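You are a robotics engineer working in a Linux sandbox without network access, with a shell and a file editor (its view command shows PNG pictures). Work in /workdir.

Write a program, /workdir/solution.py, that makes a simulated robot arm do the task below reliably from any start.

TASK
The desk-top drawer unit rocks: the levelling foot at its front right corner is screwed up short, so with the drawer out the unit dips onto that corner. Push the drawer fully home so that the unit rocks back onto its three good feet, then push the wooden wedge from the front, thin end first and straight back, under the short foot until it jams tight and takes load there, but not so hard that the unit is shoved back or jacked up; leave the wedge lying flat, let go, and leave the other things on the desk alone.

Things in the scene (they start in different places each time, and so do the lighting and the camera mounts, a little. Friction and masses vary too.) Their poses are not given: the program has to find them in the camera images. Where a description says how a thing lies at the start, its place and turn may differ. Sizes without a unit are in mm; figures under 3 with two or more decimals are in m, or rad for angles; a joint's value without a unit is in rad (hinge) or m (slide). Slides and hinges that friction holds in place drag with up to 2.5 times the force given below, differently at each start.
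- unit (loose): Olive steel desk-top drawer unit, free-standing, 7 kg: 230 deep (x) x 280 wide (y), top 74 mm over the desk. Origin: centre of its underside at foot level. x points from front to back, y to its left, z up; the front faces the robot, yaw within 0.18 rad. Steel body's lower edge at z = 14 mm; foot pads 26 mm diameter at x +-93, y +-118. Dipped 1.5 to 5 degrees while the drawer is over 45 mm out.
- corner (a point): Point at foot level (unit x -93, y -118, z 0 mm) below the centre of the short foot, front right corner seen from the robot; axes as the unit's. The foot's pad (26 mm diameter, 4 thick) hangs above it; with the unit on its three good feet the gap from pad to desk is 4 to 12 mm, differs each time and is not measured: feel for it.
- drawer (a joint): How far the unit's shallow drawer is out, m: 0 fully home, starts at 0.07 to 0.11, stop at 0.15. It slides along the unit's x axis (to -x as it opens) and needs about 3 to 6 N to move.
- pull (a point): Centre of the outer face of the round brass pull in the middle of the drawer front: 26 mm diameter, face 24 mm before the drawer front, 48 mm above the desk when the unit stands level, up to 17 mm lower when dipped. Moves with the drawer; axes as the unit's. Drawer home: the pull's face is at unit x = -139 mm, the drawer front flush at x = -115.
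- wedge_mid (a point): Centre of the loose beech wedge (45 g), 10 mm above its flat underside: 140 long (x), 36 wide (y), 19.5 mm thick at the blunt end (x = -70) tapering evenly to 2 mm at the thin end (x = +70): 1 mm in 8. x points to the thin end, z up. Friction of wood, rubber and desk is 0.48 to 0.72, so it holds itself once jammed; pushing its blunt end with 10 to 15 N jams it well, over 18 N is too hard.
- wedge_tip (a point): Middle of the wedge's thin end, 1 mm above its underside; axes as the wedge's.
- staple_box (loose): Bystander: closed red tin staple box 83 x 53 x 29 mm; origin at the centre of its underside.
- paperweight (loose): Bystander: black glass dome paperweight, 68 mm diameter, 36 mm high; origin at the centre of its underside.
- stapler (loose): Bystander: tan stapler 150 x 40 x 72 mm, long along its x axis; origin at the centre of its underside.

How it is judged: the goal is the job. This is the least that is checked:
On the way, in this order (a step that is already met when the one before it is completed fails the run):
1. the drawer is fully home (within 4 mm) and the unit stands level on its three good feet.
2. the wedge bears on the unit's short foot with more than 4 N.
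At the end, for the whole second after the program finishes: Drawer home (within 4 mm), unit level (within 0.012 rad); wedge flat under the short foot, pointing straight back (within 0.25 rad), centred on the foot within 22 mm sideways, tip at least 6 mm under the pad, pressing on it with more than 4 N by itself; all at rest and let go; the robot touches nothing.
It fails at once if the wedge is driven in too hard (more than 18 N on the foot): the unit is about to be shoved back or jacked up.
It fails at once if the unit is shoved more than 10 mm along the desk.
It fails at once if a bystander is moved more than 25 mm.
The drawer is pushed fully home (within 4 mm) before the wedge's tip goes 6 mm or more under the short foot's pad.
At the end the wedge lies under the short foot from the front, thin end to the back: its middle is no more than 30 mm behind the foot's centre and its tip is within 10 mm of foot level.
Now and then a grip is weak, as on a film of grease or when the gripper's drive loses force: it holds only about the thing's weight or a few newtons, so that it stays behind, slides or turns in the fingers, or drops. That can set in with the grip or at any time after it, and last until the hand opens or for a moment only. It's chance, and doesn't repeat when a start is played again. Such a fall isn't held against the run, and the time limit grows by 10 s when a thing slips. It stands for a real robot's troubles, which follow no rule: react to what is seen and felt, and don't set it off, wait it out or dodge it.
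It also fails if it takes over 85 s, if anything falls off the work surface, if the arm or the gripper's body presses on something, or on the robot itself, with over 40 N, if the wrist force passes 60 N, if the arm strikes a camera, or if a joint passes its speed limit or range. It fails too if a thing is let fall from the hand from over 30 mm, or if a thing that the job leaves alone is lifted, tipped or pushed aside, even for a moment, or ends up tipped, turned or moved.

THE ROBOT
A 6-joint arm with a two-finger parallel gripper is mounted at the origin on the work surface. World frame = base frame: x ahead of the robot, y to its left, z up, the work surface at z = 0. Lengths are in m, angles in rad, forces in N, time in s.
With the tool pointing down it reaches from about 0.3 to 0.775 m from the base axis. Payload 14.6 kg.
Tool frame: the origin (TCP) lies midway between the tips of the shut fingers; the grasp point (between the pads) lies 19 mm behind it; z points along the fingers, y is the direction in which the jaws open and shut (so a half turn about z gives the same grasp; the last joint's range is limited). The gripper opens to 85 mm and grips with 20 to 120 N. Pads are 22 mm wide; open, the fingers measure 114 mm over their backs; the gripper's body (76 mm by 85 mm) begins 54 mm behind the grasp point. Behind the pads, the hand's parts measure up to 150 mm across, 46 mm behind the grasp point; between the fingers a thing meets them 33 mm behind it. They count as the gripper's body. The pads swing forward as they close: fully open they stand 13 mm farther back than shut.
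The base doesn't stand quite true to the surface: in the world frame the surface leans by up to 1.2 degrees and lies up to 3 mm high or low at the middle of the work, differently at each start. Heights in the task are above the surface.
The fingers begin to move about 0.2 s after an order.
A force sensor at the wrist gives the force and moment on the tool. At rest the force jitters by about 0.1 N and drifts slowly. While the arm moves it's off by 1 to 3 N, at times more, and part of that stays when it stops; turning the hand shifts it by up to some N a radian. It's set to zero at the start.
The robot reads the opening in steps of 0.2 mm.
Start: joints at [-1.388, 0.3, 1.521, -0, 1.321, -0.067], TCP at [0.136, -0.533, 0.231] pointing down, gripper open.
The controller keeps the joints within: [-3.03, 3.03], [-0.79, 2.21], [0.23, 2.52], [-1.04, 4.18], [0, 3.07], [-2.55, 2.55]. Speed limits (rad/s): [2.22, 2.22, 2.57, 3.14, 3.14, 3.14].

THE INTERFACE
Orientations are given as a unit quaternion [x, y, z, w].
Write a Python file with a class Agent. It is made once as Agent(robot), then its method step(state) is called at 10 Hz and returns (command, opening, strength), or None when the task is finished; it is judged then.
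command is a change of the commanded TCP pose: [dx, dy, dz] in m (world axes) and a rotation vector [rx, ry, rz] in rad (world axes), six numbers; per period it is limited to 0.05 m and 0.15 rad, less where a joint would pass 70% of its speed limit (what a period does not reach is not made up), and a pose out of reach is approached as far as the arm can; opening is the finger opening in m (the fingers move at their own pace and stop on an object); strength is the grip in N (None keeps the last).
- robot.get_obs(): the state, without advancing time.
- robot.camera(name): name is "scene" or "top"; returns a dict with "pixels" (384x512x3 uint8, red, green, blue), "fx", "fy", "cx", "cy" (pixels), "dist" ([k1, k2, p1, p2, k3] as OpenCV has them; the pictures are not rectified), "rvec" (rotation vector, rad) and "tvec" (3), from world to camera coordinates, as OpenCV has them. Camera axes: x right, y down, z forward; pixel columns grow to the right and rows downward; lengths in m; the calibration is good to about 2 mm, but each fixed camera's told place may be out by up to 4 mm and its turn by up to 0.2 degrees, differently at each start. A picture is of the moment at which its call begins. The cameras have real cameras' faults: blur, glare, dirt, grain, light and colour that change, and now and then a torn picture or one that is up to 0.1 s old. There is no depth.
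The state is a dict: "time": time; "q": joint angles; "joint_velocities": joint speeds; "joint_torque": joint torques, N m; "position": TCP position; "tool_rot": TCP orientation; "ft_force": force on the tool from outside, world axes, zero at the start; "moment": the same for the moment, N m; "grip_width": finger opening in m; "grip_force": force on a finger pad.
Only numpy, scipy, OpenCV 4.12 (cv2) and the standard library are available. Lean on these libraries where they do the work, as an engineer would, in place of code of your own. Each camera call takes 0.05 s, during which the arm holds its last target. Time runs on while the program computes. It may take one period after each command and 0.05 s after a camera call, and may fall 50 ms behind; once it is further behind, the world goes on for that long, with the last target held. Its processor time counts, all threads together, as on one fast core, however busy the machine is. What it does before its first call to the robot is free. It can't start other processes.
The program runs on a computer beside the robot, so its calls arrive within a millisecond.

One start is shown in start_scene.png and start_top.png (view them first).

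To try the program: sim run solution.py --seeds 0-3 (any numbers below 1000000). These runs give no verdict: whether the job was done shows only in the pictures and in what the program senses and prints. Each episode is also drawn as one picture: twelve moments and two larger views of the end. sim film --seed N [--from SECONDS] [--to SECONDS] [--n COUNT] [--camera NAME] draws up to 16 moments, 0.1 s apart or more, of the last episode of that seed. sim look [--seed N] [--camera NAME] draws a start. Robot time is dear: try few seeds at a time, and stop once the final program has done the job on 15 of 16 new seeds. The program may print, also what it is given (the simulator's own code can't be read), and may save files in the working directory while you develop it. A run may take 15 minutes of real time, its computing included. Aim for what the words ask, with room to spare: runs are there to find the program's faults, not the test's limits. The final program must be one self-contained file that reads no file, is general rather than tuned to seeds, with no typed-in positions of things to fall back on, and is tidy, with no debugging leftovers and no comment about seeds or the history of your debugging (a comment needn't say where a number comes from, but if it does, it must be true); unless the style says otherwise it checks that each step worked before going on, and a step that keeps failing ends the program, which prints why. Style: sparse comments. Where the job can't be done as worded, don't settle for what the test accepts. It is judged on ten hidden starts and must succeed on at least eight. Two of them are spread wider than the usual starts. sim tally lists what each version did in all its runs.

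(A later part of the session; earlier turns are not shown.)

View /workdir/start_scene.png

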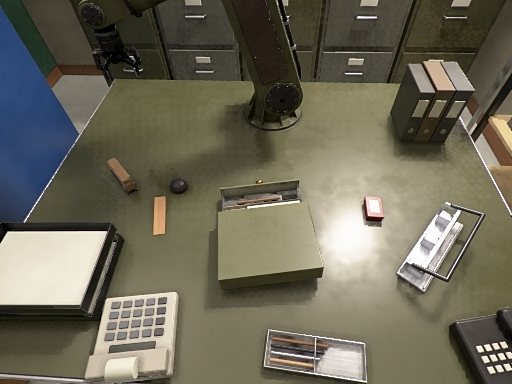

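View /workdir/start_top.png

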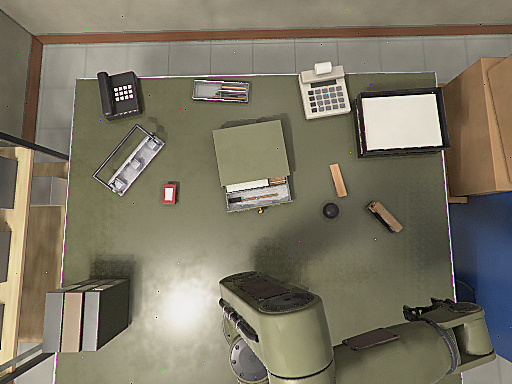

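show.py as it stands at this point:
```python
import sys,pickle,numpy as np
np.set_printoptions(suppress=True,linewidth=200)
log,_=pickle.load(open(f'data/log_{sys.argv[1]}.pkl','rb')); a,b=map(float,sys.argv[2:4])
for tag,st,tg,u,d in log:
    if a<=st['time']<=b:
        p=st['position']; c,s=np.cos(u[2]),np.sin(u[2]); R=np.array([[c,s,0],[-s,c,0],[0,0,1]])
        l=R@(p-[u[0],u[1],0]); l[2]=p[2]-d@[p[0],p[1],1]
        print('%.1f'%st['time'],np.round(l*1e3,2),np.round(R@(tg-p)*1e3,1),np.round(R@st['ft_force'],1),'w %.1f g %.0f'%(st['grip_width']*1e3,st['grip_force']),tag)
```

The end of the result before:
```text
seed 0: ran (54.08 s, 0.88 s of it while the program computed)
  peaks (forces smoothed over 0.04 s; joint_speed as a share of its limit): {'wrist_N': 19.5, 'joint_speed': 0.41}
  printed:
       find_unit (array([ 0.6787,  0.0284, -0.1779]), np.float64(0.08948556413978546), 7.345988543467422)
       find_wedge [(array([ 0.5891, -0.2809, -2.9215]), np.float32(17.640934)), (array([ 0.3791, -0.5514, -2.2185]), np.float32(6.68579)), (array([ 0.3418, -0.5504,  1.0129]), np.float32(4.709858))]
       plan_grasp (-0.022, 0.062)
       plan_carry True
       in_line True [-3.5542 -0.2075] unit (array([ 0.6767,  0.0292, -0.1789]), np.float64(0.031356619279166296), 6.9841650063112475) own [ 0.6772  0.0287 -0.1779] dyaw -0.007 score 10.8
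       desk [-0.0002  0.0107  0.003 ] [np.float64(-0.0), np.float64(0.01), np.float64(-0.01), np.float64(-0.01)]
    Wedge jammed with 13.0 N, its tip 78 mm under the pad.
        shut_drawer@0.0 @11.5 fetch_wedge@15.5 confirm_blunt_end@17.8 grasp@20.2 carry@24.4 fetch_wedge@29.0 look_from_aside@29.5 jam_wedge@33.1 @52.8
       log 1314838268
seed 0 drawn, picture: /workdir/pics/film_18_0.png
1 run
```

```bash
cd /workdir; python3 show.py 1314838268 9.5 29.5; python3 show.py 1314838268 35 40 | awk 'NR%3==0';  python3 show.py 1314838268 48.5 53
```

View /workdir/pics/film_18_0.png

```text
9.6 [-160.03   -0.21   24.53] [ 0.6  0.2 -0.5] [-2.4  1.6 -0.6] w 0.0 g 2 shut_drawer
9.7 [-159.31   -0.21   24.53] [ 0.6  0.2 -0.5] [-2.4  1.3 -0.5] w 0.0 g 2 shut_drawer
9.8 [-158.6    -0.21   24.53] [ 0.6  0.2 -0.5] [-2.5  1.5 -0.8] w 0.0 g 2 shut_drawer
9.9 [-157.9    -0.21   24.53] [ 0.6  0.2 -0.5] [-2.5  1.8 -0.8] w 0.0 g 2 shut_drawer
10.0 [-157.2    -0.21   24.53] [ 0.6  0.2 -0.5] [-2.7  1.7 -0.9] w 0.0 g 2 shut_drawer
10.1 [-156.49   -0.21   24.53] [ 0.6  0.2 -0.5] [-2.7  2.  -1. ] w 0.0 g 2 shut_drawer
10.2 [-155.79   -0.21   24.53] [ 0.6  0.2 -0.5] [-2.3  2.1 -1.1] w 0.0 g 2 shut_drawer
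10.3 [-155.09   -0.21   24.53] [ 0.6  0.2 -0.5] [-2.4  1.8 -1.4] w 0.0 g 2 shut_drawer
10.4 [-154.39   -0.21   24.54] [ 0.6  0.2 -0.5] [-2.3  1.9 -1.3] w 0.0 g 2 shut_drawer
10.5 [-153.69   -0.22   24.54] [ 0.6  0.2 -0.5] [-2.3  2.2 -1.5] w 0.0 g 2 shut_drawer
10.6 [-152.99   -0.22   24.54] [ 0.6  0.2 -0.5] [-2.6  2.  -1.4] w 0.0 g 2 shut_drawer
10.7 [-152.28   -0.23   24.55] [ 0.6  0.2 -0.5] [-2.3  2.1 -1.5] w 0.0 g 2 shut_drawer
10.8 [-151.58   -0.22   24.55] [ 0.6  0.2 -0.5] [-2.6  2.1 -1.6] w 0.0 g 2 shut_drawer
10.9 [-151.55   -0.23   24.5 ] [ 0.6  0.2 -0.5] [-13.    2.    6.4] w 0.0 g 7 shut_drawer/hold
11.0 [-151.57   -0.23   24.53] [ 0.6  0.2 -0.5] [-8.7  1.8  3.2] w 0.0 g 5 shut_drawer/hold
11.1 [-151.57   -0.23   24.53] [-3.6  0.2 -0.5] [-8.7  2.   2.8] w 0.0 g 5 shut_drawer/move/follow
11.2 [-154.42   -0.32   24.91] [-9.1  0.3 -0.9] [ 1.3 -0.4 -0.3] w 0.0 g 0 shut_drawer/move/follow
11.3 [-162.84   -0.36   24.94] [-9.   0.4 -0.9] [ 1.2 -0.4  0.2] w 0.0 g 0 shut_drawer/move/follow
11.4 [-172.04   -0.35   24.76] [-4.   0.3 -0.8] [ 1.9 -0.8 -0.1] w 0.0 g 0 shut_drawer/move/follow
11.5 [-175.09   -0.28   24.7 ] [ 0.9 -7.1 -1.4] [ 2.  -0.3 -1. ] w 0.0 g 0 move/follow
11.6 [-174.45   -7.35   24.06] [  0.8 -14.8  -2.3] [ 2.  -0.3  0. ] w 0.0 g 0 move/follow
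11.7 [-173.3   -22.63   22.5 ] [  0.5 -21.6  -3. ] [ 2.  -1.2  0.5] w 0.0 g 0 move/follow
11.8 [-172.42  -45.38   20.08] [  0.8 -28.4  -3.6] [ 2.1 -1.   0.4] w 0.0 g 0 move/follow
11.9 [-171.37  -75.29   17.01] [  0.5 -20.6  -2.8] [ 1.6 -1.5 -0.3] w 0.0 g 0 move/follow
12.0 [-170.7   -98.47   14.6 ] [  0.4 -12.2  -1.8] [ 2.4 -0.8 -0.3] w 0.0 g 0 move/follow
12.1 [-170.17 -113.38   13.09] [ 0.2 -4.6 -1.1] [ 2.1  0.3 -0.2] w 0.0 g 0 move/follow
12.2 [-169.88 -120.32   12.38] [-0.1  2.3 -2.7] [ 1.9 -0.2 -0.5] w 0.0 g 0 touch_desk/descend
12.3 [-169.7  -119.4    10.26] [-0.3  1.4 -2.9] [ 1.3  0.3 -0.2] w 0.0 g 0 touch_desk/descend
12.4 [-169.87 -118.17    7.75] [-0.1  0.2 -2.7] [ 1.4  0.  -0.1] w 0.0 g 0 touch_desk/descend
12.5 [-169.95 -117.74    5.34] [-0.1 -0.3 -0.3] [ 1.5 -0.   0.3] w 0.0 g 0 touch_desk/descend/settle
12.6 [-170.14 -117.7     5.19] [ 0.1 -0.3 -1.2] [ 2.  -0.   0.2] w 0.0 g 0 touch_desk/feel_down
12.7 [-169.92 -117.83    4.55] [-0.1 -0.2 -1.6] [ 1.9 -0.3 -0. ] w 0.0 g 0 touch_desk/feel_down
12.8 [-169.91 -117.97    3.55] [-0.1 -0.  -1.5] [ 1.9  0.  -0.1] w 0.0 g 0 touch_desk/feel_down
12.9 [-169.92 -118.09    2.53] [-0.1  0.1 -1.5] [ 1.8 -0.1  0.2] w 0.0 g 0 touch_desk/feel_down
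13.0 [-169.92 -118.17    1.51] [-0.1  0.2 -1.5] [ 2.2 -0.4  0.2] w 0.0 g 0 touch_desk/feel_down
13.1 [-169.92 -118.21    0.5 ] [-0.1  0.2 -1.5] [ 2.2 -0.2  0. ] w 0.0 g 0 touch_desk/feel_down
13.2 [-169.92 -118.23   -0.5 ] [-0.1  0.2 -1.5] [ 1.8 -0.2  0.2] w 0.0 g 0 touch_desk/feel_down
13.3 [-169.9  -118.23   -0.01] [-0.1  0.2  2.3] [-0.4  0.4 12.1] w 0.0 g 7 rise/move/follow
13.4 [-170.15 -118.14    2.7 ] [0.2 0.1 2.5] [ 1.5  0.1 -0.2] w 0.0 g 0 rise/move/follow
13.5 [-169.85 -118.28    5.95] [-0.1  0.3  2.1] [ 1.1 -0.2  0.1] w 0.0 g 0 rise/move/follow
13.6 [-169.85 -118.28    8.89] [-7.7  0.3 -0.5] [ 1.7 -0.4 -0.4] w 0.0 g 0 move/follow
13.7 [-176.95 -118.26    9.43] [-15.5   0.3  -0.3] [ 2.  -0.1  0.1] w 0.0 g 0 move/follow
13.8 [-192.63 -118.24    9.66] [-22.4   0.2   0.5] [ 1.6 -0.6  0.8] w 0.0 g 0 move/follow
13.9 [-215.54 -118.23   10.56] [-22.    0.2   0.6] [ 1.1 -0.1 -0.4] w 0.0 g 0 move/follow
14.0 [-238.81 -118.2    11.49] [-13.7   0.2   0.3] [ 0.8 -0.5  2.1] w 0.0 g 0 move/follow
14.1 [-254.37 -118.17   12.15] [-5.6  0.2 -0.1] [2.3 0.1 0.8] w 0.0 g 0 move/follow
14.2 [-261.39 -118.18   12.62] [ 1.4  0.2 -3. ] [ 1.9 -0.   0.3] w 0.0 g 0 touch_desk/descend
14.3 [-260.3  -118.2    10.49] [ 0.3  0.2 -3.2] [ 2.1 -0.6  0. ] w 0.0 g 0 touch_desk/descend
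14.4 [-259.3  -118.24    7.93] [-0.7  0.2 -2.9] [ 2.  -0.6  0.3] w 0.0 g 0 touch_desk/descend
14.5 [-259.36 -118.24    5.34] [-0.6  0.2 -0.3] [ 1.9 -0.4  0.1] w 0.0 g 0 touch_desk/descend/settle
14.6 [-259.75 -118.23    5.12] [-0.2  0.2 -1.1] [ 1.7 -0.5  0.2] w 0.0 g 0 touch_desk/feel_down
14.7 [-259.71 -118.23    4.43] [-0.3  0.2 -1.4] [ 1.8 -0.3 -0.2] w 0.0 g 0 touch_desk/feel_down
14.8 [-259.79 -118.22    3.46] [-0.2  0.2 -1.5] [ 1.9 -0.3  0.1] w 0.0 g 0 touch_desk/feel_down
14.9 [-259.85 -118.22    2.49] [-0.1  0.2 -1.5] [ 1.9 -0.6 -0.2] w 0.0 g 0 touch_desk/feel_down
15.0 [-259.89 -118.22    1.5 ] [-0.1  0.2 -1.5] [ 1.7 -0.2 -0.1] w 0.0 g 0 touch_desk/feel_down
15.1 [-259.9  -118.22    0.51] [-0.1  0.2 -1.5] [ 1.6 -0.4  0.3] w 0.0 g 0 touch_desk/feel_down
15.2 [-259.86 -118.22   -0.01] [-0.1  0.2  2.3] [-5.1 -0.3 24.5] w 0.0 g 12 rise/move/follow
15.3 [-260.   -118.18    2.69] [-0.   0.2  2.4] [ 1.8 -0.4 -0.2] w 0.0 g 0 rise/move/follow
15.4 [-260.01 -118.24    5.81] [0.  0.2 2.2] [ 2.  -0.7 -0.1] w 0.0 g 0 rise/move/follow
15.5 [-259.9  -118.25    8.84] [-0.1  0.2  4.3] [ 1.6 -0.5 -0.2] w 0.0 g 0 fetch_wedge/travel/rise/move/follow
15.9 [-260.32 -118.2    13.41] [0.3 0.2 9.9] [ 1.8  0.1 -0.4] w 0.0 g 0 fetch_wedge/travel/rise/move/follow
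16.0 [-260.31 -118.21   24.  ] [ 0.3  0.2 14.6] [ 2.4 -0.4  0.3] w 0.0 g 0 fetch_wedge/travel/rise/move/follow
16.1 [-260.22 -118.21   39.76] [ 0.2  0.2 19.2] [ 2.  -0.3 -0.4] w 0.0 g 0 fetch_wedge/travel/rise/move/follow
16.2 [-260.22 -118.21   60.46] [ 0.2  0.2 18.9] [ 1.9 -0.5 -0.5] w 0.0 g 0 fetch_wedge/travel/rise/move/follow
16.3 [-259.99 -118.21   81.45] [-0.   0.2 13.3] [ 2.2 -0.3  0. ] w 0.0 g 0 fetch_wedge/travel/rise/move/follow
16.4 [-259.66 -118.21   97.27] [-0.3  0.2  7.6] [ 1.3 -1.6 -0. ] w 0.0 g 0 fetch_wedge/travel/rise/move/follow
16.5 [-259.58 -118.22  107.27] [-0.4  0.2  2.7] [1.4 0.  0.1] w 0.0 g 0 fetch_wedge/travel/rise/move/follow
16.6 [-259.66 -118.22  111.73] [ 8.3 -2.9 -1.8] [ 1.6 -0.1 -0.4] w 0.0 g 0 fetch_wedge/travel/follow
16.7 [-251.28 -121.21  111.02] [17.1 -6.3 -1.2] [1.7 0.4 0.2] w 0.0 g 0 fetch_wedge/travel/follow
16.8 [-233.94 -127.78  110.19] [ 25.2 -10.5  -0.5] [1.9 0.2 0.3] w 0.0 g 0 fetch_wedge/travel/follow
16.9 [-208.26 -138.61  109.84] [ 32.5 -15.8  -0.2] [ 2.6 -0.8 -0.2] w 0.0 g 0 fetch_wedge/travel/follow
17.0 [-174.92 -154.89  109.6 ] [ 31.1 -17.6  -0. ] [ 0.9 -0.3  2.1] w 0.0 g 0 fetch_wedge/travel/follow
17.1 [-142.36 -173.46  109.39] [ 29.4 -19.1   0.1] [0.9 0.9 2.2] w 0.0 g 0 fetch_wedge/travel/follow
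17.2 [-111.54 -193.68  109.15] [ 28.1 -20.7   0.4] [ 1.5 -0.1  0.1] w 0.0 g 0 fetch_wedge/travel/follow
17.3 [ -82.03 -215.58  109.01] [ 26.9 -22.2   0.6] [ 0.8  0.5 -0.3] w 0.0 g 0 fetch_wedge/travel/follow
17.4 [ -53.83 -239.1   108.92] [ 25.7 -23.7   0.7] [-0.1 -0.  -1.2] w 0.0 g 0 fetch_wedge/travel/follow
17.5 [ -26.97 -264.15  108.88] [ 18.1 -18.3   0.8] [ 0.6  1.6 -2. ] w 0.0 g 0 fetch_wedge/travel/follow
17.6 [  -7.66 -284.42  108.73] [ 11.2 -11.6   1.1] [-0.1  1.8 -0.8] w 0.0 g 0 fetch_wedge/travel/follow
17.7 [   4.47 -298.01  108.55] [ 5.2 -4.9  1.4] [-1.1  0.7 -0.2] w 0.0 g 0 fetch_wedge/travel/follow
17.8 [  10.18 -304.5   108.65] [-0.5  1.6 -2.1] [-0.4  0.8 -0. ] w 0.0 g 0 fetch_wedge/confirm_blunt_end/descend
17.9 [   9.96 -303.82  106.03] [-0.3  1.  -6.5] [-0.2  0.6  0.4] w 0.0 g 0 fetch_wedge/confirm_blunt_end/descend
18.0 [   9.52 -302.64   99.5 ] [  0.1  -0.2 -10.5] [-0.1  0.2  0.3] w 0.0 g 0 fetch_wedge/confirm_blunt_end/descend
18.1 [   9.51 -302.37   89.14] [  0.1  -0.5 -14.1] [-0.5  0.  -0.2] w 0.0 g 0 fetch_wedge/confirm_blunt_end/descend
18.2 [   9.59 -302.48   74.94] [  0.1  -0.4 -13.9] [-0.3 -1.1 -0.4] w 0.0 g 0 fetch_wedge/confirm_blunt_end/descend
18.3 [   9.38 -302.61   60.15] [  0.3  -0.3 -13.2] [ 0.5 -0.1  0.7] w 0.0 g 0 fetch_wedge/confirm_blunt_end/descend
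18.4 [   9.4  -302.78   45.98] [ 0.2 -0.1 -9.5] [-0.5  0.   0.6] w 0.0 g 0 fetch_wedge/confirm_blunt_end/descend
18.5 [   9.26 -302.86   35.18] [ 0.4 -0.  -5.7] [-0.2  0.   0.7] w 0.0 g 0 fetch_wedge/confirm_blunt_end/descend
18.6 [   9.38 -302.96   28.58] [ 0.3  0.1 -2.6] [-0.3  0.5 -0.4] w 0.0 g 0 fetch_wedge/confirm_blunt_end/descend
18.7 [   9.56 -303.04   25.69] [0.1 0.2 0.3] [-0.2  0.3  0.2] w 0.0 g 0 fetch_wedge/confirm_blunt_end/descend/settle
18.8 [   9.69 -303.08   26.27] [-0.   0.2 -0.3] [-0.4  0.5  0.1] w 0.0 g 0 fetch_wedge/confirm_blunt_end/descend/settle
18.9 [  10.02 -303.18   27.13] [-0.4  0.3 -2.1] [ 0.3  0.  -0.2] w 0.0 g 0 fetch_wedge/confirm_blunt_end/feel_down
19.0 [  10.15 -303.21   26.42] [-0.5  0.3 -2.4] [ 0.1 -0.1 -0. ] w 0.0 g 0 fetch_wedge/confirm_blunt_end/feel_down
19.1 [   9.98 -303.16   25.07] [-0.3  0.3 -2.1] [ 0.2 -0.1  0. ] w 0.0 g 0 fetch_wedge/confirm_blunt_end/feel_down
19.2 [   9.84 -303.11   23.78] [-0.2  0.3 -1.8] [-0.2  0.5  0.2] w 0.0 g 0 fetch_wedge/confirm_blunt_end/feel_down
19.3 [   9.77 -303.09   22.61] [-0.1  0.2 -1.6] [-0.3 -0.  -0.4] w 0.0 g 0 fetch_wedge/confirm_blunt_end/feel_down
19.4 [   9.74 -303.08   21.52] [-0.1  0.2 -1.5] [-0.1  0.2 -0. ] w 0.0 g 0 fetch_wedge/confirm_blunt_end/feel_down
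19.5 [   9.73 -303.08   20.48] [-0.1  0.2 -1.5] [0.  0.2 0. ] w 0.0 g 0 fetch_wedge/confirm_blunt_end/feel_down
19.6 [   9.73 -303.08   19.47] [-0.1  0.2 -1.5] [0.1 0.7 0.2] w 0.0 g 0 fetch_wedge/confirm_blunt_end/feel_down
19.7 [   9.73 -303.08   18.48] [-0.1  0.2 -1.5] [0.  0.3 0.5] w 0.0 g 0 fetch_wedge/confirm_blunt_end/feel_down
19.8 [   9.73 -303.08   17.48] [-0.1  0.2 -1.5] [-0.1  0.1  0. ] w 0.0 g 0 fetch_wedge/confirm_blunt_end/feel_down
19.9 [   9.85 -303.11   16.79] [-0.2  0.2  4.5] [-3.8  1.1  9.3] w -0.0 g 5 fetch_wedge/confirm_blunt_end/rise/move/follow
20.0 [   9.42 -302.99   21.42] [0.2 0.1 5.2] [-0.1  0.1 -0.2] w 0.0 g 0 fetch_wedge/confirm_blunt_end/rise/move/follow
20.1 [   9.71 -303.08   27.56] [-0.1  0.2  4.4] [ 0.3 -0.1  0. ] w 0.0 g 0 fetch_wedge/confirm_blunt_end/rise/move/follow
20.2 [   9.83 -303.11   33.22] [-3.7 -1.2 -1.2] [-0.4 -0.2 -0.4] w 0.0 g 0 fetch_wedge/grasp/move/follow
20.3 [   6.76 -304.58   33.79] [-7.7 -2.7 -1.8] [ 0.3 -0.  -0. ] w 0.0 g 0 fetch_wedge/grasp/move/follow
20.4 [  -1.07 -307.52   32.65] [-6.9 -2.8 -0.7] [ 0.1  0.3 -0.1] w 0.0 g 0 fetch_wedge/grasp/move/follow
20.5 [  -8.8  -310.74   32.25] [-2.7 -1.  -0.3] [ 0.2 -0.1  0.1] w 13.3 g 0 fetch_wedge/grasp/move/follow
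20.6 [ -12.48 -312.46   32.35] [ 0.9  0.7 -0.3] [ 0.4 -0.1 -0.3] w 28.3 g 0 fetch_wedge/grasp/set_jaws/hold
20.7 [ -12.05 -312.4    32.56] [ 0.5  0.6 -0.6] [ 0.1  0.4 -0.1] w 43.2 g 0 fetch_wedge/grasp/set_jaws/hold
20.8 [ -11.46 -312.08   32.64] [-0.1  0.3 -0.6] [0.1 0.2 0.5] w 58.1 g 0 fetch_wedge/grasp/set_jaws/hold
20.9 [ -11.31 -311.92   32.58] [-0.2  0.1 -0.6] [ 0.   0.1 -0.2] w 61.9 g 0 fetch_wedge/grasp/set_jaws/hold
21.0 [ -11.28 -311.86   32.53] [-0.3  0.1 -3. ] [0.  0.2 0. ] w 61.9 g 0 fetch_wedge/grasp/descend
21.1 [ -11.13 -311.91   30.26] [-0.4  0.1 -5.8] [0.1 0.5 0.1] w 61.9 g 0 fetch_wedge/grasp/descend
21.2 [ -11.19 -311.94   25.06] [-0.4  0.2 -5.6] [0.8 0.1 0.2] w 61.9 g 0 fetch_wedge/grasp/descend
21.3 [ -11.5  -311.9    19.47] [-0.   0.1 -2.5] [0.3 0.4 0.2] w 61.9 g 0 fetch_wedge/grasp/descend
21.4 [ -11.77 -311.86   16.59] [0.2 0.1 0.4] [0.  0.4 0.1] w 61.9 g 0 fetch_wedge/grasp/descend/settle
21.5 [ -11.74 -311.9    16.85] [ 0.2  0.1 -1. ] [-0.3  0.6  0. ] w 61.9 g 0 fetch_wedge/grasp/feel_down
21.6 [ -11.35 -312.03   16.48] [-0.2  0.3 -1.9] [ 0.2  0.3 -0.3] w 61.9 g 0 fetch_wedge/grasp/feel_down
21.7 [ -11.35 -312.04   15.3 ] [-0.2  0.3 -1.9] [ 0.1  0.5 -0.2] w 61.9 g 0 fetch_wedge/grasp/feel_down
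21.8 [ -11.4  -312.02   14.03] [-0.1  0.2 -1.8] [0.4 0.6 0.2] w 61.9 g 0 fetch_wedge/grasp/feel_down
21.9 [ -11.44 -312.01   12.76] [-0.1  0.2 -1.8] [0.1 0.3 0.7] w 61.9 g 0 fetch_wedge/grasp/feel_down
22.0 [ -11.46 -312.     11.52] [-0.1  0.2 -1.7] [-0.1  0.4  0.4] w 61.9 g 0 fetch_wedge/grasp/feel_down
22.1 [ -11.47 -312.     10.29] [-0.1  0.2 -1.7] [0.  0.1 0.1] w 61.9 g 0 fetch_wedge/grasp/feel_down
22.2 [ -11.47 -312.      9.08] [-0.1  0.2 -1.7] [-0.3  0.2  0.3] w 61.9 g 0 fetch_wedge/grasp/feel_down
22.3 [ -11.47 -312.      7.87] [-0.1  0.2 -1.7] [0.2 0.5 0.1] w 61.9 g 0 fetch_wedge/grasp/feel_down
22.4 [ -11.47 -312.      6.67] [-0.1  0.2 -1.7] [0.1 0.6 0.2] w 61.9 g 0 fetch_wedge/grasp/feel_down
22.5 [ -11.47 -312.      5.47] [-0.1  0.2 -1.7] [0.1 0.4 0.1] w 61.9 g 0 fetch_wedge/grasp/feel_down
22.6 [ -11.47 -312.      4.27] [-0.1  0.2 -1.7] [-0.1 -0.1 -0. ] w 61.9 g 0 fetch_wedge/grasp/feel_down
22.7 [ -11.47 -312.      3.08] [-0.1  0.2 -1.7] [-0.1  0.2  0.2] w 61.9 g 0 fetch_wedge/grasp/feel_down
22.8 [ -11.47 -312.      1.88] [-0.1  0.2 -1.7] [0.3 0.6 0.1] w 61.9 g 0 fetch_wedge/grasp/feel_down
22.9 [ -11.47 -312.      0.68] [-0.1  0.2 -1.7] [-0.2  0.7  0.1] w 61.9 g 0 fetch_wedge/grasp/feel_down
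23.0 [ -11.47 -312.     -0.52] [-0.1  0.2 -1.7] [-0.1 -0.   0.3] w 61.9 g 0 fetch_wedge/grasp/feel_down
23.1 [ -11.47 -312.     -1.72] [-0.1  0.2 -1.7] [0.2 0.1 0.3] w 61.9 g 0 fetch_wedge/grasp/feel_down
23.2 [ -11.47 -312.     -2.92] [-0.1  0.2 -1.7] [-0.2  0.3  0.3] w 61.9 g 0 fetch_wedge/grasp/feel_down
23.3 [ -11.47 -312.     -4.12] [-0.1  0.2 -1.7] [-0.   0.4  0.1] w 61.9 g 0 fetch_wedge/grasp/feel_down
23.4 [ -11.47 -312.     -5.32] [-0.1  0.2 -1.7] [-0.   0.3  0.3] w 61.9 g 0 fetch_wedge/grasp/feel_down
23.5 [ -11.37 -312.02   -5.69] [-0.2  0.2  1.4] [-8.   2.1 17.5] w 62.1 g 9 fetch_wedge/grasp/move/follow
23.6 [ -11.52 -311.98   -3.72] [-0.   0.2  2. ] [ 0.1  0.1 -0.3] w 62.1 g 0 fetch_wedge/grasp/move/follow
23.7 [ -11.48 -312.     -1.05] [-0.1  0.2  2. ] [-0.1 -0.1  0.1] w 62.1 g 0 fetch_wedge/grasp/move/follow
23.8 [ -11.46 -312.      1.65] [-0.1  0.2 -0.7] [ 0.5  0.2 -0.1] w 62.1 g 0 fetch_wedge/grasp/set_jaws/hold
23.9 [ -11.25 -312.06    2.  ] [-0.3  0.3 -1.1] [ 0.2  0.2 -0.4] w 62.1 g 0 fetch_wedge/grasp/set_jaws/hold
24.0 [ -11.4  -312.02    1.7 ] [-0.1  0.2 -0.8] [-0.   0.  -0.4] w 62.1 g 0 fetch_wedge/grasp/set_jaws/hold
24.1 [ -11.44 -312.      1.62] [-0.1  0.2 -0.7] [ 0.2  0.2 -0.5] w 48.8 g 0 fetch_wedge/grasp/set_jaws/hold
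24.2 [ -11.37 -312.02    1.79] [-0.2  0.2 -0.9] [-5.7  1.8  8.9] w 34.9 g 39 fetch_wedge/grasp/set_jaws/hold
24.3 [ -11.3  -312.05    1.85] [-0.3  0.3 -0.9] [0. 0. 2.] w 34.9 g 41 fetch_wedge/grasp/hold
24.4 [ -11.29 -312.05    1.85] [-0.3  0.3  2.6] [0.3 0.1 1.4] w 34.9 g 41 fetch_wedge/carry/move/follow
24.5 [ -11.71 -311.92    4.77] [0.2 0.1 6.7] [-0.2 -0.  -0.4] w 34.9 g 40 fetch_wedge/carry/move/follow
24.6 [ -11.79 -311.9    11.9 ] [0.2 0.1 6.6] [-0.2  0.5 -0.7] w 34.9 g 40 fetch_wedge/carry/move/follow
24.7 [ -11.42 -312.01   19.76] [-0.1  0.2  2.2] [-0.8 -0.2 -0.5] w 34.9 g 40 fetch_wedge/carry/move/follow
24.8 [ -11.06 -312.12   23.87] [-3.3  2.6 -1.8] [ 0.   0.4 -0.8] w 34.9 g 40 fetch_wedge/carry
24.9 [ -13.8  -309.97   23.72] [-6.3  5.1 -1.7] [-0.2  0.6 -0.9] w 34.9 g 40 fetch_wedge/carry
25.0 [ -19.84 -305.25   23.06] [-8.7  7.3 -1. ] [-0.   0.1 -1.7] w 34.9 g 40 fetch_wedge/carry
25.1 [ -28.53 -298.23   22.89] [-11.4   9.5  -0.8] [-0.7 -0.4 -0.7] w 34.9 g 40 fetch_wedge/carry
25.2 [ -40.   -288.91   22.87] [-11.3   9.4  -0.7] [ 0.2 -1.6 -0. ] w 34.9 g 40 fetch_wedge/carry
25.3 [ -51.59 -279.44   22.87] [-11.1   9.2  -0.7] [-2.5 -1.1 -0.8] w 34.9 g 40 fetch_wedge/carry
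25.4 [ -62.97 -270.15   22.92] [-11.    9.1  -0.8] [-2.8 -0.3 -1. ] w 34.9 g 40 fetch_wedge/carry
25.5 [ -74.31 -260.91   22.96] [-11.    9.1  -0.8] [-2.1 -1.8 -1.1] w 34.9 g 40 fetch_wedge/carry
25.6 [ -85.66 -251.68   22.97] [-11.1   9.1  -0.9] [-3.4 -1.9 -0.8] w 34.9 g 40 fetch_wedge/carry
25.7 [ -97.   -242.46   22.98] [-11.1   9.1  -0.9] [-5.2 -1.3 -0. ] w 34.9 g 40 fetch_wedge/carry
25.8 [-108.34 -233.23   22.98] [-11.1   9.1  -0.9] [-3.4 -2.5  0. ] w 34.9 g 40 fetch_wedge/carry
25.9 [-119.69 -224.     22.98] [-11.1   9.1  -0.9] [-4.  -3.1 -0.4] w 34.9 g 40 fetch_wedge/carry
26.0 [-131.04 -214.78   22.99] [-11.1   9.1  -0.9] [-4.1 -4.2 -0.2] w 34.9 g 40 fetch_wedge/carry
26.1 [-142.38 -205.55   22.99] [-11.1   9.1  -0.9] [-3.6 -4.3 -1.1] w 34.9 g 40 fetch_wedge/carry
26.2 [-153.73 -196.33   22.99] [-11.1   9.1  -0.9] [-4.6 -4.7 -0.7] w 34.9 g 40 fetch_wedge/carry
26.3 [-165.07 -187.1    22.99] [-11.1   9.1  -0.9] [-3.6 -5.7 -0.4] w 34.9 g 40 fetch_wedge/carry
26.4 [-176.42 -177.87   22.99] [-11.1   9.1  -0.9] [-3.6 -7.  -0.8] w 34.9 g 40 fetch_wedge/carry
26.5 [-187.77 -168.64   22.99] [-11.1   9.1  -0.9] [-3.7 -5.6 -1.5] w 34.9 g 40 fetch_wedge/carry
26.6 [-199.11 -159.42   22.99] [-11.1   9.1  -0.9] [-4.4 -5.7 -0.2] w 35.5 g 17 fetch_wedge/carry
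26.7 [-210.46 -150.19   22.99] [-11.2   9.1  -0.9] [-3.6 -8.2 -0.8] w 35.5 g 14 fetch_wedge/carry
26.8 [-221.8  -140.96   22.99] [-11.2   9.1  -0.9] [-4.8 -7.9 -1.4] w 35.7 g 13 fetch_wedge/carry
26.9 [-233.15 -131.73   22.99] [-8.3  6.8 -0.9] [-2.5 -7.6 -0.8] w 35.7 g 13 fetch_wedge/carry
27.0 [-241.84 -124.71   22.96] [-5.3  4.4 -0.9] [-2.2 -8.9 -0.2] w 35.7 g 13 fetch_wedge/carry
27.1 [-247.44 -120.12   22.98] [-2.6  2.1 -1. ] [-1.7 -8.4 -0.4] w 35.7 g 13 fetch_wedge/carry
27.2 [-250.1  -117.91   22.95] [ 3.4 -0.1 -2.5] [-1.7 -8.3 -1. ] w 35.7 g 13 fetch_wedge/carry/move/follow
27.3 [-246.55 -118.08   21.35] [ 6.5  0.1 -4. ] [-1.7 -8.1 -1.2] w 35.7 g 13 fetch_wedge/carry/move/follow
27.4 [-239.21 -118.35   18.09] [ 9.2  0.4 -5.4] [-1.9 -8.7 -0.2] w 35.7 g 13 fetch_wedge/carry/move/follow
27.5 [-228.91 -118.42   13.12] [ 5.6  0.4 -3.6] [-1.6 -8.3 -0.2] w 35.7 g 13 fetch_wedge/carry/move/follow
27.6 [-222.03 -118.42    9.61] [ 2.   0.4 -1.6] [-2.6 -8.2 -0.2] w 35.7 g 13 fetch_wedge/carry/move/follow
27.7 [-219.17 -118.35    7.97] [-0.8  0.4  0. ] [-2.3 -8.5 -0.8] w 35.7 g 13 fetch_wedge/carry/settle
27.8 [-219.67 -118.29    8.12] [-0.3  0.3 -0.1] [-2.6 -8.3 -0.7] w 35.7 g 13 fetch_wedge/carry/settle
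27.9 [-220.09 -118.24    8.43] [ 0.1  0.2 -1.1] [-2.5 -8.6 -0.6] w 35.7 g 13 fetch_wedge/carry/feel_down
28.0 [-220.05 -118.22    7.97] [ 0.   0.2 -1.4] [-2.2 -8.3 -0.3] w 35.7 g 13 fetch_wedge/carry/feel_down
28.1 [-220.01 -118.21    7.26] [ 0.   0.2 -1.4] [-2.3 -8.1 -0.5] w 35.7 g 13 fetch_wedge/carry/feel_down
28.2 [-219.98 -118.21    6.52] [-0.   0.2 -1.3] [-2.3 -8.4 -0.8] w 35.7 g 13 fetch_wedge/carry/feel_down
28.3 [-219.95 -118.21    5.78] [-0.1  0.2 -1.3] [-2.1 -8.2 -0.5] w 35.7 g 13 fetch_wedge/carry/feel_down
28.4 [-219.94 -118.22    5.05] [-0.1  0.2 -1.2] [-2.2 -8.4 -0.5] w 35.7 g 13 fetch_wedge/carry/feel_down
28.5 [-219.93 -118.22    4.33] [-0.1  0.2 -1.2] [-1.9 -8.5 -0.5] w 35.7 g 13 fetch_wedge/carry/feel_down
28.6 [-219.92 -118.22    3.62] [-0.1  0.2 -1.2] [-1.8 -8.3 -0.6] w 35.7 g 13 fetch_wedge/carry/feel_down
28.7 [-219.92 -118.22    2.91] [-0.1  0.2 -1.2] [-1.9 -8.1 -0.7] w 35.7 g 13 fetch_wedge/carry/feel_down
28.8 [-219.92 -118.22    2.21] [-0.1  0.2 -1.2] [-2.  -8.2 -0.7] w 35.7 g 13 fetch_wedge/carry/feel_down
28.9 [-219.88 -118.22    1.55] [-0.1  0.2 -1.2] [-2.1 -8.   1.2] w 35.7 g 13 fetch_wedge/carry/feel_down
29.0 [-219.81 -118.21    0.91] [-0.2  0.2 -0.6] [-2.1 -8.   1.3] w 35.7 g 14 fetch_wedge/set_jaws/hold
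29.1 [-219.88 -118.22    0.83] [-0.1  0.2 -0.5] [-1.9 -8.4 -0.2] w 35.7 g 13 fetch_wedge/set_jaws/hold
29.2 [-219.92 -118.22    0.83] [-0.1  0.2 -0.5] [-1.9 -8.3 -0.4] w 35.7 g 13 fetch_wedge/set_jaws/hold
29.3 [-219.93 -118.23    0.84] [-0.1  0.2 -0.5] [-2.1 -8.5  0.2] w 48.8 g 0 fetch_wedge/set_jaws/hold
29.4 [-219.92 -118.23    0.85] [-0.1  0.2 -0.5] [-2.1 -8.5  0.1] w 61.6 g 0 fetch_wedge/set_jaws/hold
35.3 [-274.34 -166.86  123.83] [-8.9 23.8 -6.7] [ 1.4 -0.4  1.3] w 14.1 g 0 jam_wedge/travel/follow
35.6 [-295.45 -116.47  110.19] [ 0.9 -1.5 -3.5] [ 2.7 -1.1  0.2] w 14.1 g 0 jam_wedge/descend
35.9 [-293.95 -118.73   90.58] [ -0.6   0.7 -13.4] [ 1.9 -0.6  0.4] w 14.1 g 0 jam_wedge/descend
36.2 [-294.46 -118.82   50.35] [ -0.1   0.8 -12.5] [ 1.4 -0.3 -0.2] w 14.1 g 0 jam_wedge/descend
36.5 [-294.73 -118.75   14.1 ] [ 0.2  0.7 -5.8] [ 2.4 -0.2 -0. ] w 14.1 g 0 jam_wedge/descend
36.8 [-294.52 -118.32    5.34] [-0.   0.3 -0.3] [ 1.5 -0.2  0.2] w 14.1 g 0 jam_wedge/descend/settle
37.1 [-292.22 -118.2     5.99] [ 1.7  0.2 -1. ] [ 1.7 -0.6  0.3] w 14.1 g 0 jam_wedge
37.4 [-286.18 -118.21    5.67] [ 1.6  0.2 -0.7] [ 1.9 -0.6  0.3] w 14.1 g 0 jam_wedge
37.7 [-280.33 -118.22    5.56] [ 1.8  0.2 -0.6] [ 1.1 -0.5  0.2] w 14.1 g 0 jam_wedge
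38.0 [-274.34 -118.22    5.56] [ 1.8  0.2 -0.6] [ 1.5 -0.3 -0.1] w 14.1 g 0 jam_wedge
38.3 [-268.31 -118.22    5.57] [ 1.8  0.2 -0.6] [ 1.5 -0.1 -0.4] w 14.1 g 0 jam_wedge
38.6 [-262.31 -118.22    5.57] [ 1.8  0.2 -0.6] [ 1.2 -0.2 -0.2] w 14.1 g 0 jam_wedge
38.9 [-256.31 -118.22    5.57] [ 1.8  0.2 -0.6] [ 1.3 -0.6 -0.1] w 14.1 g 0 jam_wedge
39.2 [-250.31 -118.22    5.57] [ 0.5  0.2 -0.6] [ 0.8  0.1 -0.1] w 14.1 g 0 jam_wedge
39.5 [-248.38 -118.22    5.57] [ 0.6  0.2 -0.6] [ 1.  -0.2  0.3] w 14.1 g 0 jam_wedge
39.8 [-246.22 -118.22    5.58] [ 0.6  0.2 -0.6] [ 1.1 -0.3  0.2] w 14.1 g 0 jam_wedge
48.6 [-184.62 -118.22    5.58] [ 0.6  0.2 -0.6] [ 1.3 -0.3  0.1] w 14.1 g 0 jam_wedge
48.7 [-183.92 -118.22    5.57] [ 0.6  0.2 -0.6] [ 1.4 -0.2 -0.2] w 14.1 g 0 jam_wedge
48.8 [-183.21 -118.22    5.57] [ 0.6  0.2 -0.6] [ 1.3 -0.  -0.2] w 14.1 g 0 jam_wedge
48.9 [-182.52 -118.22    5.57] [ 0.6  0.2 -0.6] [ 1.3 -0.2 -0. ] w 14.1 g 0 jam_wedge
49.0 [-181.89 -118.22    5.55] [ 0.6  0.2 -0.5] [ 0.7 -0.2  0.3] w 14.1 g 1 jam_wedge
49.1 [-181.35 -118.21    5.5 ] [ 0.5  0.2 -0.5] [-1.3 -0.3  1.6] w 14.1 g 2 jam_wedge
49.2 [-181.08 -118.21    5.5 ] [ 0.6  0.2 -0.4] [-2.7 -0.1  2. ] w 14.1 g 2 jam_wedge
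49.3 [-180.77 -118.2     5.5 ] [ 0.7  0.2 -0.4] [-3.6 -0.1  2.1] w 14.1 g 3 jam_wedge
49.4 [-180.5  -118.2     5.49] [ 0.8  0.2 -0.3] [-5.3 -0.2  3.3] w 14.1 g 3 jam_wedge
49.5 [-180.31 -118.19    5.5 ] [ 1.   0.2 -0.3] [-6.1 -0.3  3.5] w 14.1 g 4 jam_wedge
49.6 [-180.15 -118.19    5.5 ] [ 1.1  0.2 -0.2] [-7.2 -0.3  3.6] w 14.1 g 4 jam_wedge
49.7 [-180.03 -118.19    5.51] [ 1.2  0.2 -0.2] [-7.6 -0.2  3.3] w 14.1 g 5 jam_wedge
49.8 [-179.92 -118.18    5.51] [ 1.3  0.2 -0.1] [-8.2 -0.3  3.3] w 14.1 g 5 jam_wedge
49.9 [-179.83 -118.18    5.52] [ 1.4  0.2 -0.1] [-8.  -0.4  3.2] w 14.1 g 5 jam_wedge
50.0 [-179.73 -118.18    5.52] [ 1.4  0.2 -0. ] [-9.3 -0.3  3. ] w 14.1 g 5 jam_wedge
50.1 [-179.73 -118.18    5.52] [1.5 0.2 0. ] [-9.8 -0.5  3.5] w 14.1 g 6 jam_wedge
50.2 [-179.62 -118.17    5.54] [1.7 0.2 0. ] [-7.9 -0.4  0.9] w 14.1 g 5 jam_wedge
50.3 [-179.57 -118.17    5.52] [1.6 0.2 0.1] [-11.2  -0.5   4.4] w 14.1 g 7 jam_wedge
50.4 [-179.58 -118.17    5.54] [1.8 0.2 0.1] [-9.4 -0.5  1.4] w 14.1 g 6 jam_wedge
50.5 [-179.44 -118.17    5.54] [1.7 0.2 0.2] [-9.9 -0.4  1.7] w 14.1 g 6 jam_wedge
50.6 [-179.43 -118.17    5.54] [1.8 0.2 0.2] [-10.6  -0.4   2.4] w 14.1 g 6 jam_wedge
50.7 [-179.43 -118.17    5.54] [1.8 0.2 0.2] [-10.4  -0.3   1.9] w 14.1 g 6 jam_wedge
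50.8 [-179.35 -118.16    5.55] [1.9 0.2 0.2] [-10.1  -0.4   1. ] w 14.1 g 6 jam_wedge
50.9 [-179.35 -118.16    5.54] [1.9 0.2 0.3] [-11.1  -0.4   2.1] w 14.1 g 6 jam_wedge
51.0 [-179.35 -118.16    5.55] [1.5 0.2 0.3] [-10.5  -0.5   1.2] w 14.1 g 6 jam_wedge/move/follow
51.1 [-179.37 -118.17    5.62] [0.6 0.2 0.2] [-5.8 -0.3 -1.8] w 13.9 g 4 jam_wedge/move/follow
51.2 [-179.46 -118.18    5.86] [-0.6  0.2 -0. ] [-0.9 -0.2 -1.9] w 13.9 g 1 jam_wedge/move/follow
51.3 [-179.77 -118.22    6.39] [-2.   0.2 -0.6] [ 1.7 -0.1  0.1] w 14.1 g 0 jam_wedge/move/follow
51.4 [-181.18 -118.24    6.66] [-2.3  0.2 -0.8] [ 2.  -0.4 -0.1] w 13.9 g 0 jam_wedge/move/follow
51.5 [-183.08 -118.24    6.65] [-2.1  0.2 -0.8] [ 1.8  0.3 -0.3] w 13.9 g 0 jam_wedge/move/follow
51.6 [-184.98 -118.23    6.57] [-1.9  0.2 -0.7] [2.1 0.  0.1] w 13.9 g 0 jam_wedge/move/follow
51.7 [-186.82 -118.22    6.51] [-1.4  0.2 -0.7] [ 1.7 -0.2  0.2] w 13.9 g 0 jam_wedge/move/follow
51.8 [-188.19 -118.22    6.45] [-0.8  0.2 -0.6] [ 2.  -0.2 -0. ] w 13.9 g 0 jam_wedge/move/follow
51.9 [-189.04 -118.22    6.43] [-0.4  0.2 -0.6] [ 1.8 -0.4 -0.1] w 14.1 g 0 jam_wedge/move/follow
52.0 [-189.44 -118.22    6.42] [-0.   0.2  4.6] [ 1.7 -0.5 -0.1] w 13.9 g 0 jam_wedge/rise/move/follow
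52.1 [-189.75 -118.22   11.35] [ 0.3  0.2 10.1] [ 1.4 -0.1 -0.3] w 13.9 g 0 jam_wedge/rise/move/follow
52.2 [-189.7  -118.22   22.16] [ 0.2  0.2 14.9] [ 2.   0.4 -0.6] w 13.9 g 0 jam_wedge/rise/move/follow
52.3 [-189.6  -118.22   38.26] [ 0.1  0.2 19.7] [ 1.8 -0.4  0.1] w 13.9 g 0 jam_wedge/rise/move/follow
52.4 [-189.6  -118.22   59.4 ] [ 0.1  0.2 19.3] [ 1.3 -0.9 -0.3] w 14.1 g 0 jam_wedge/rise/move/follow
52.5 [-189.34 -118.22   80.89] [-0.1  0.2 13.5] [ 2.1 -0.9  0.5] w 13.9 g 0 jam_wedge/rise/move/follow
52.6 [-189.   -118.22   97.12] [-0.5  0.2  7.7] [ 1.8 -0.7 -0.1] w 13.9 g 0 jam_wedge/rise/move/follow
52.7 [-188.95 -118.22  107.33] [-0.5  0.2  2.7] [ 2.  -0.3 -0.6] w 13.9 g 0 jam_wedge/rise/move/follow
52.8 [-189.08 -118.22  111.85] [-0.4  0.2 -1.8] [ 2.2  0.1 -0.7] w 13.9 g 0
```

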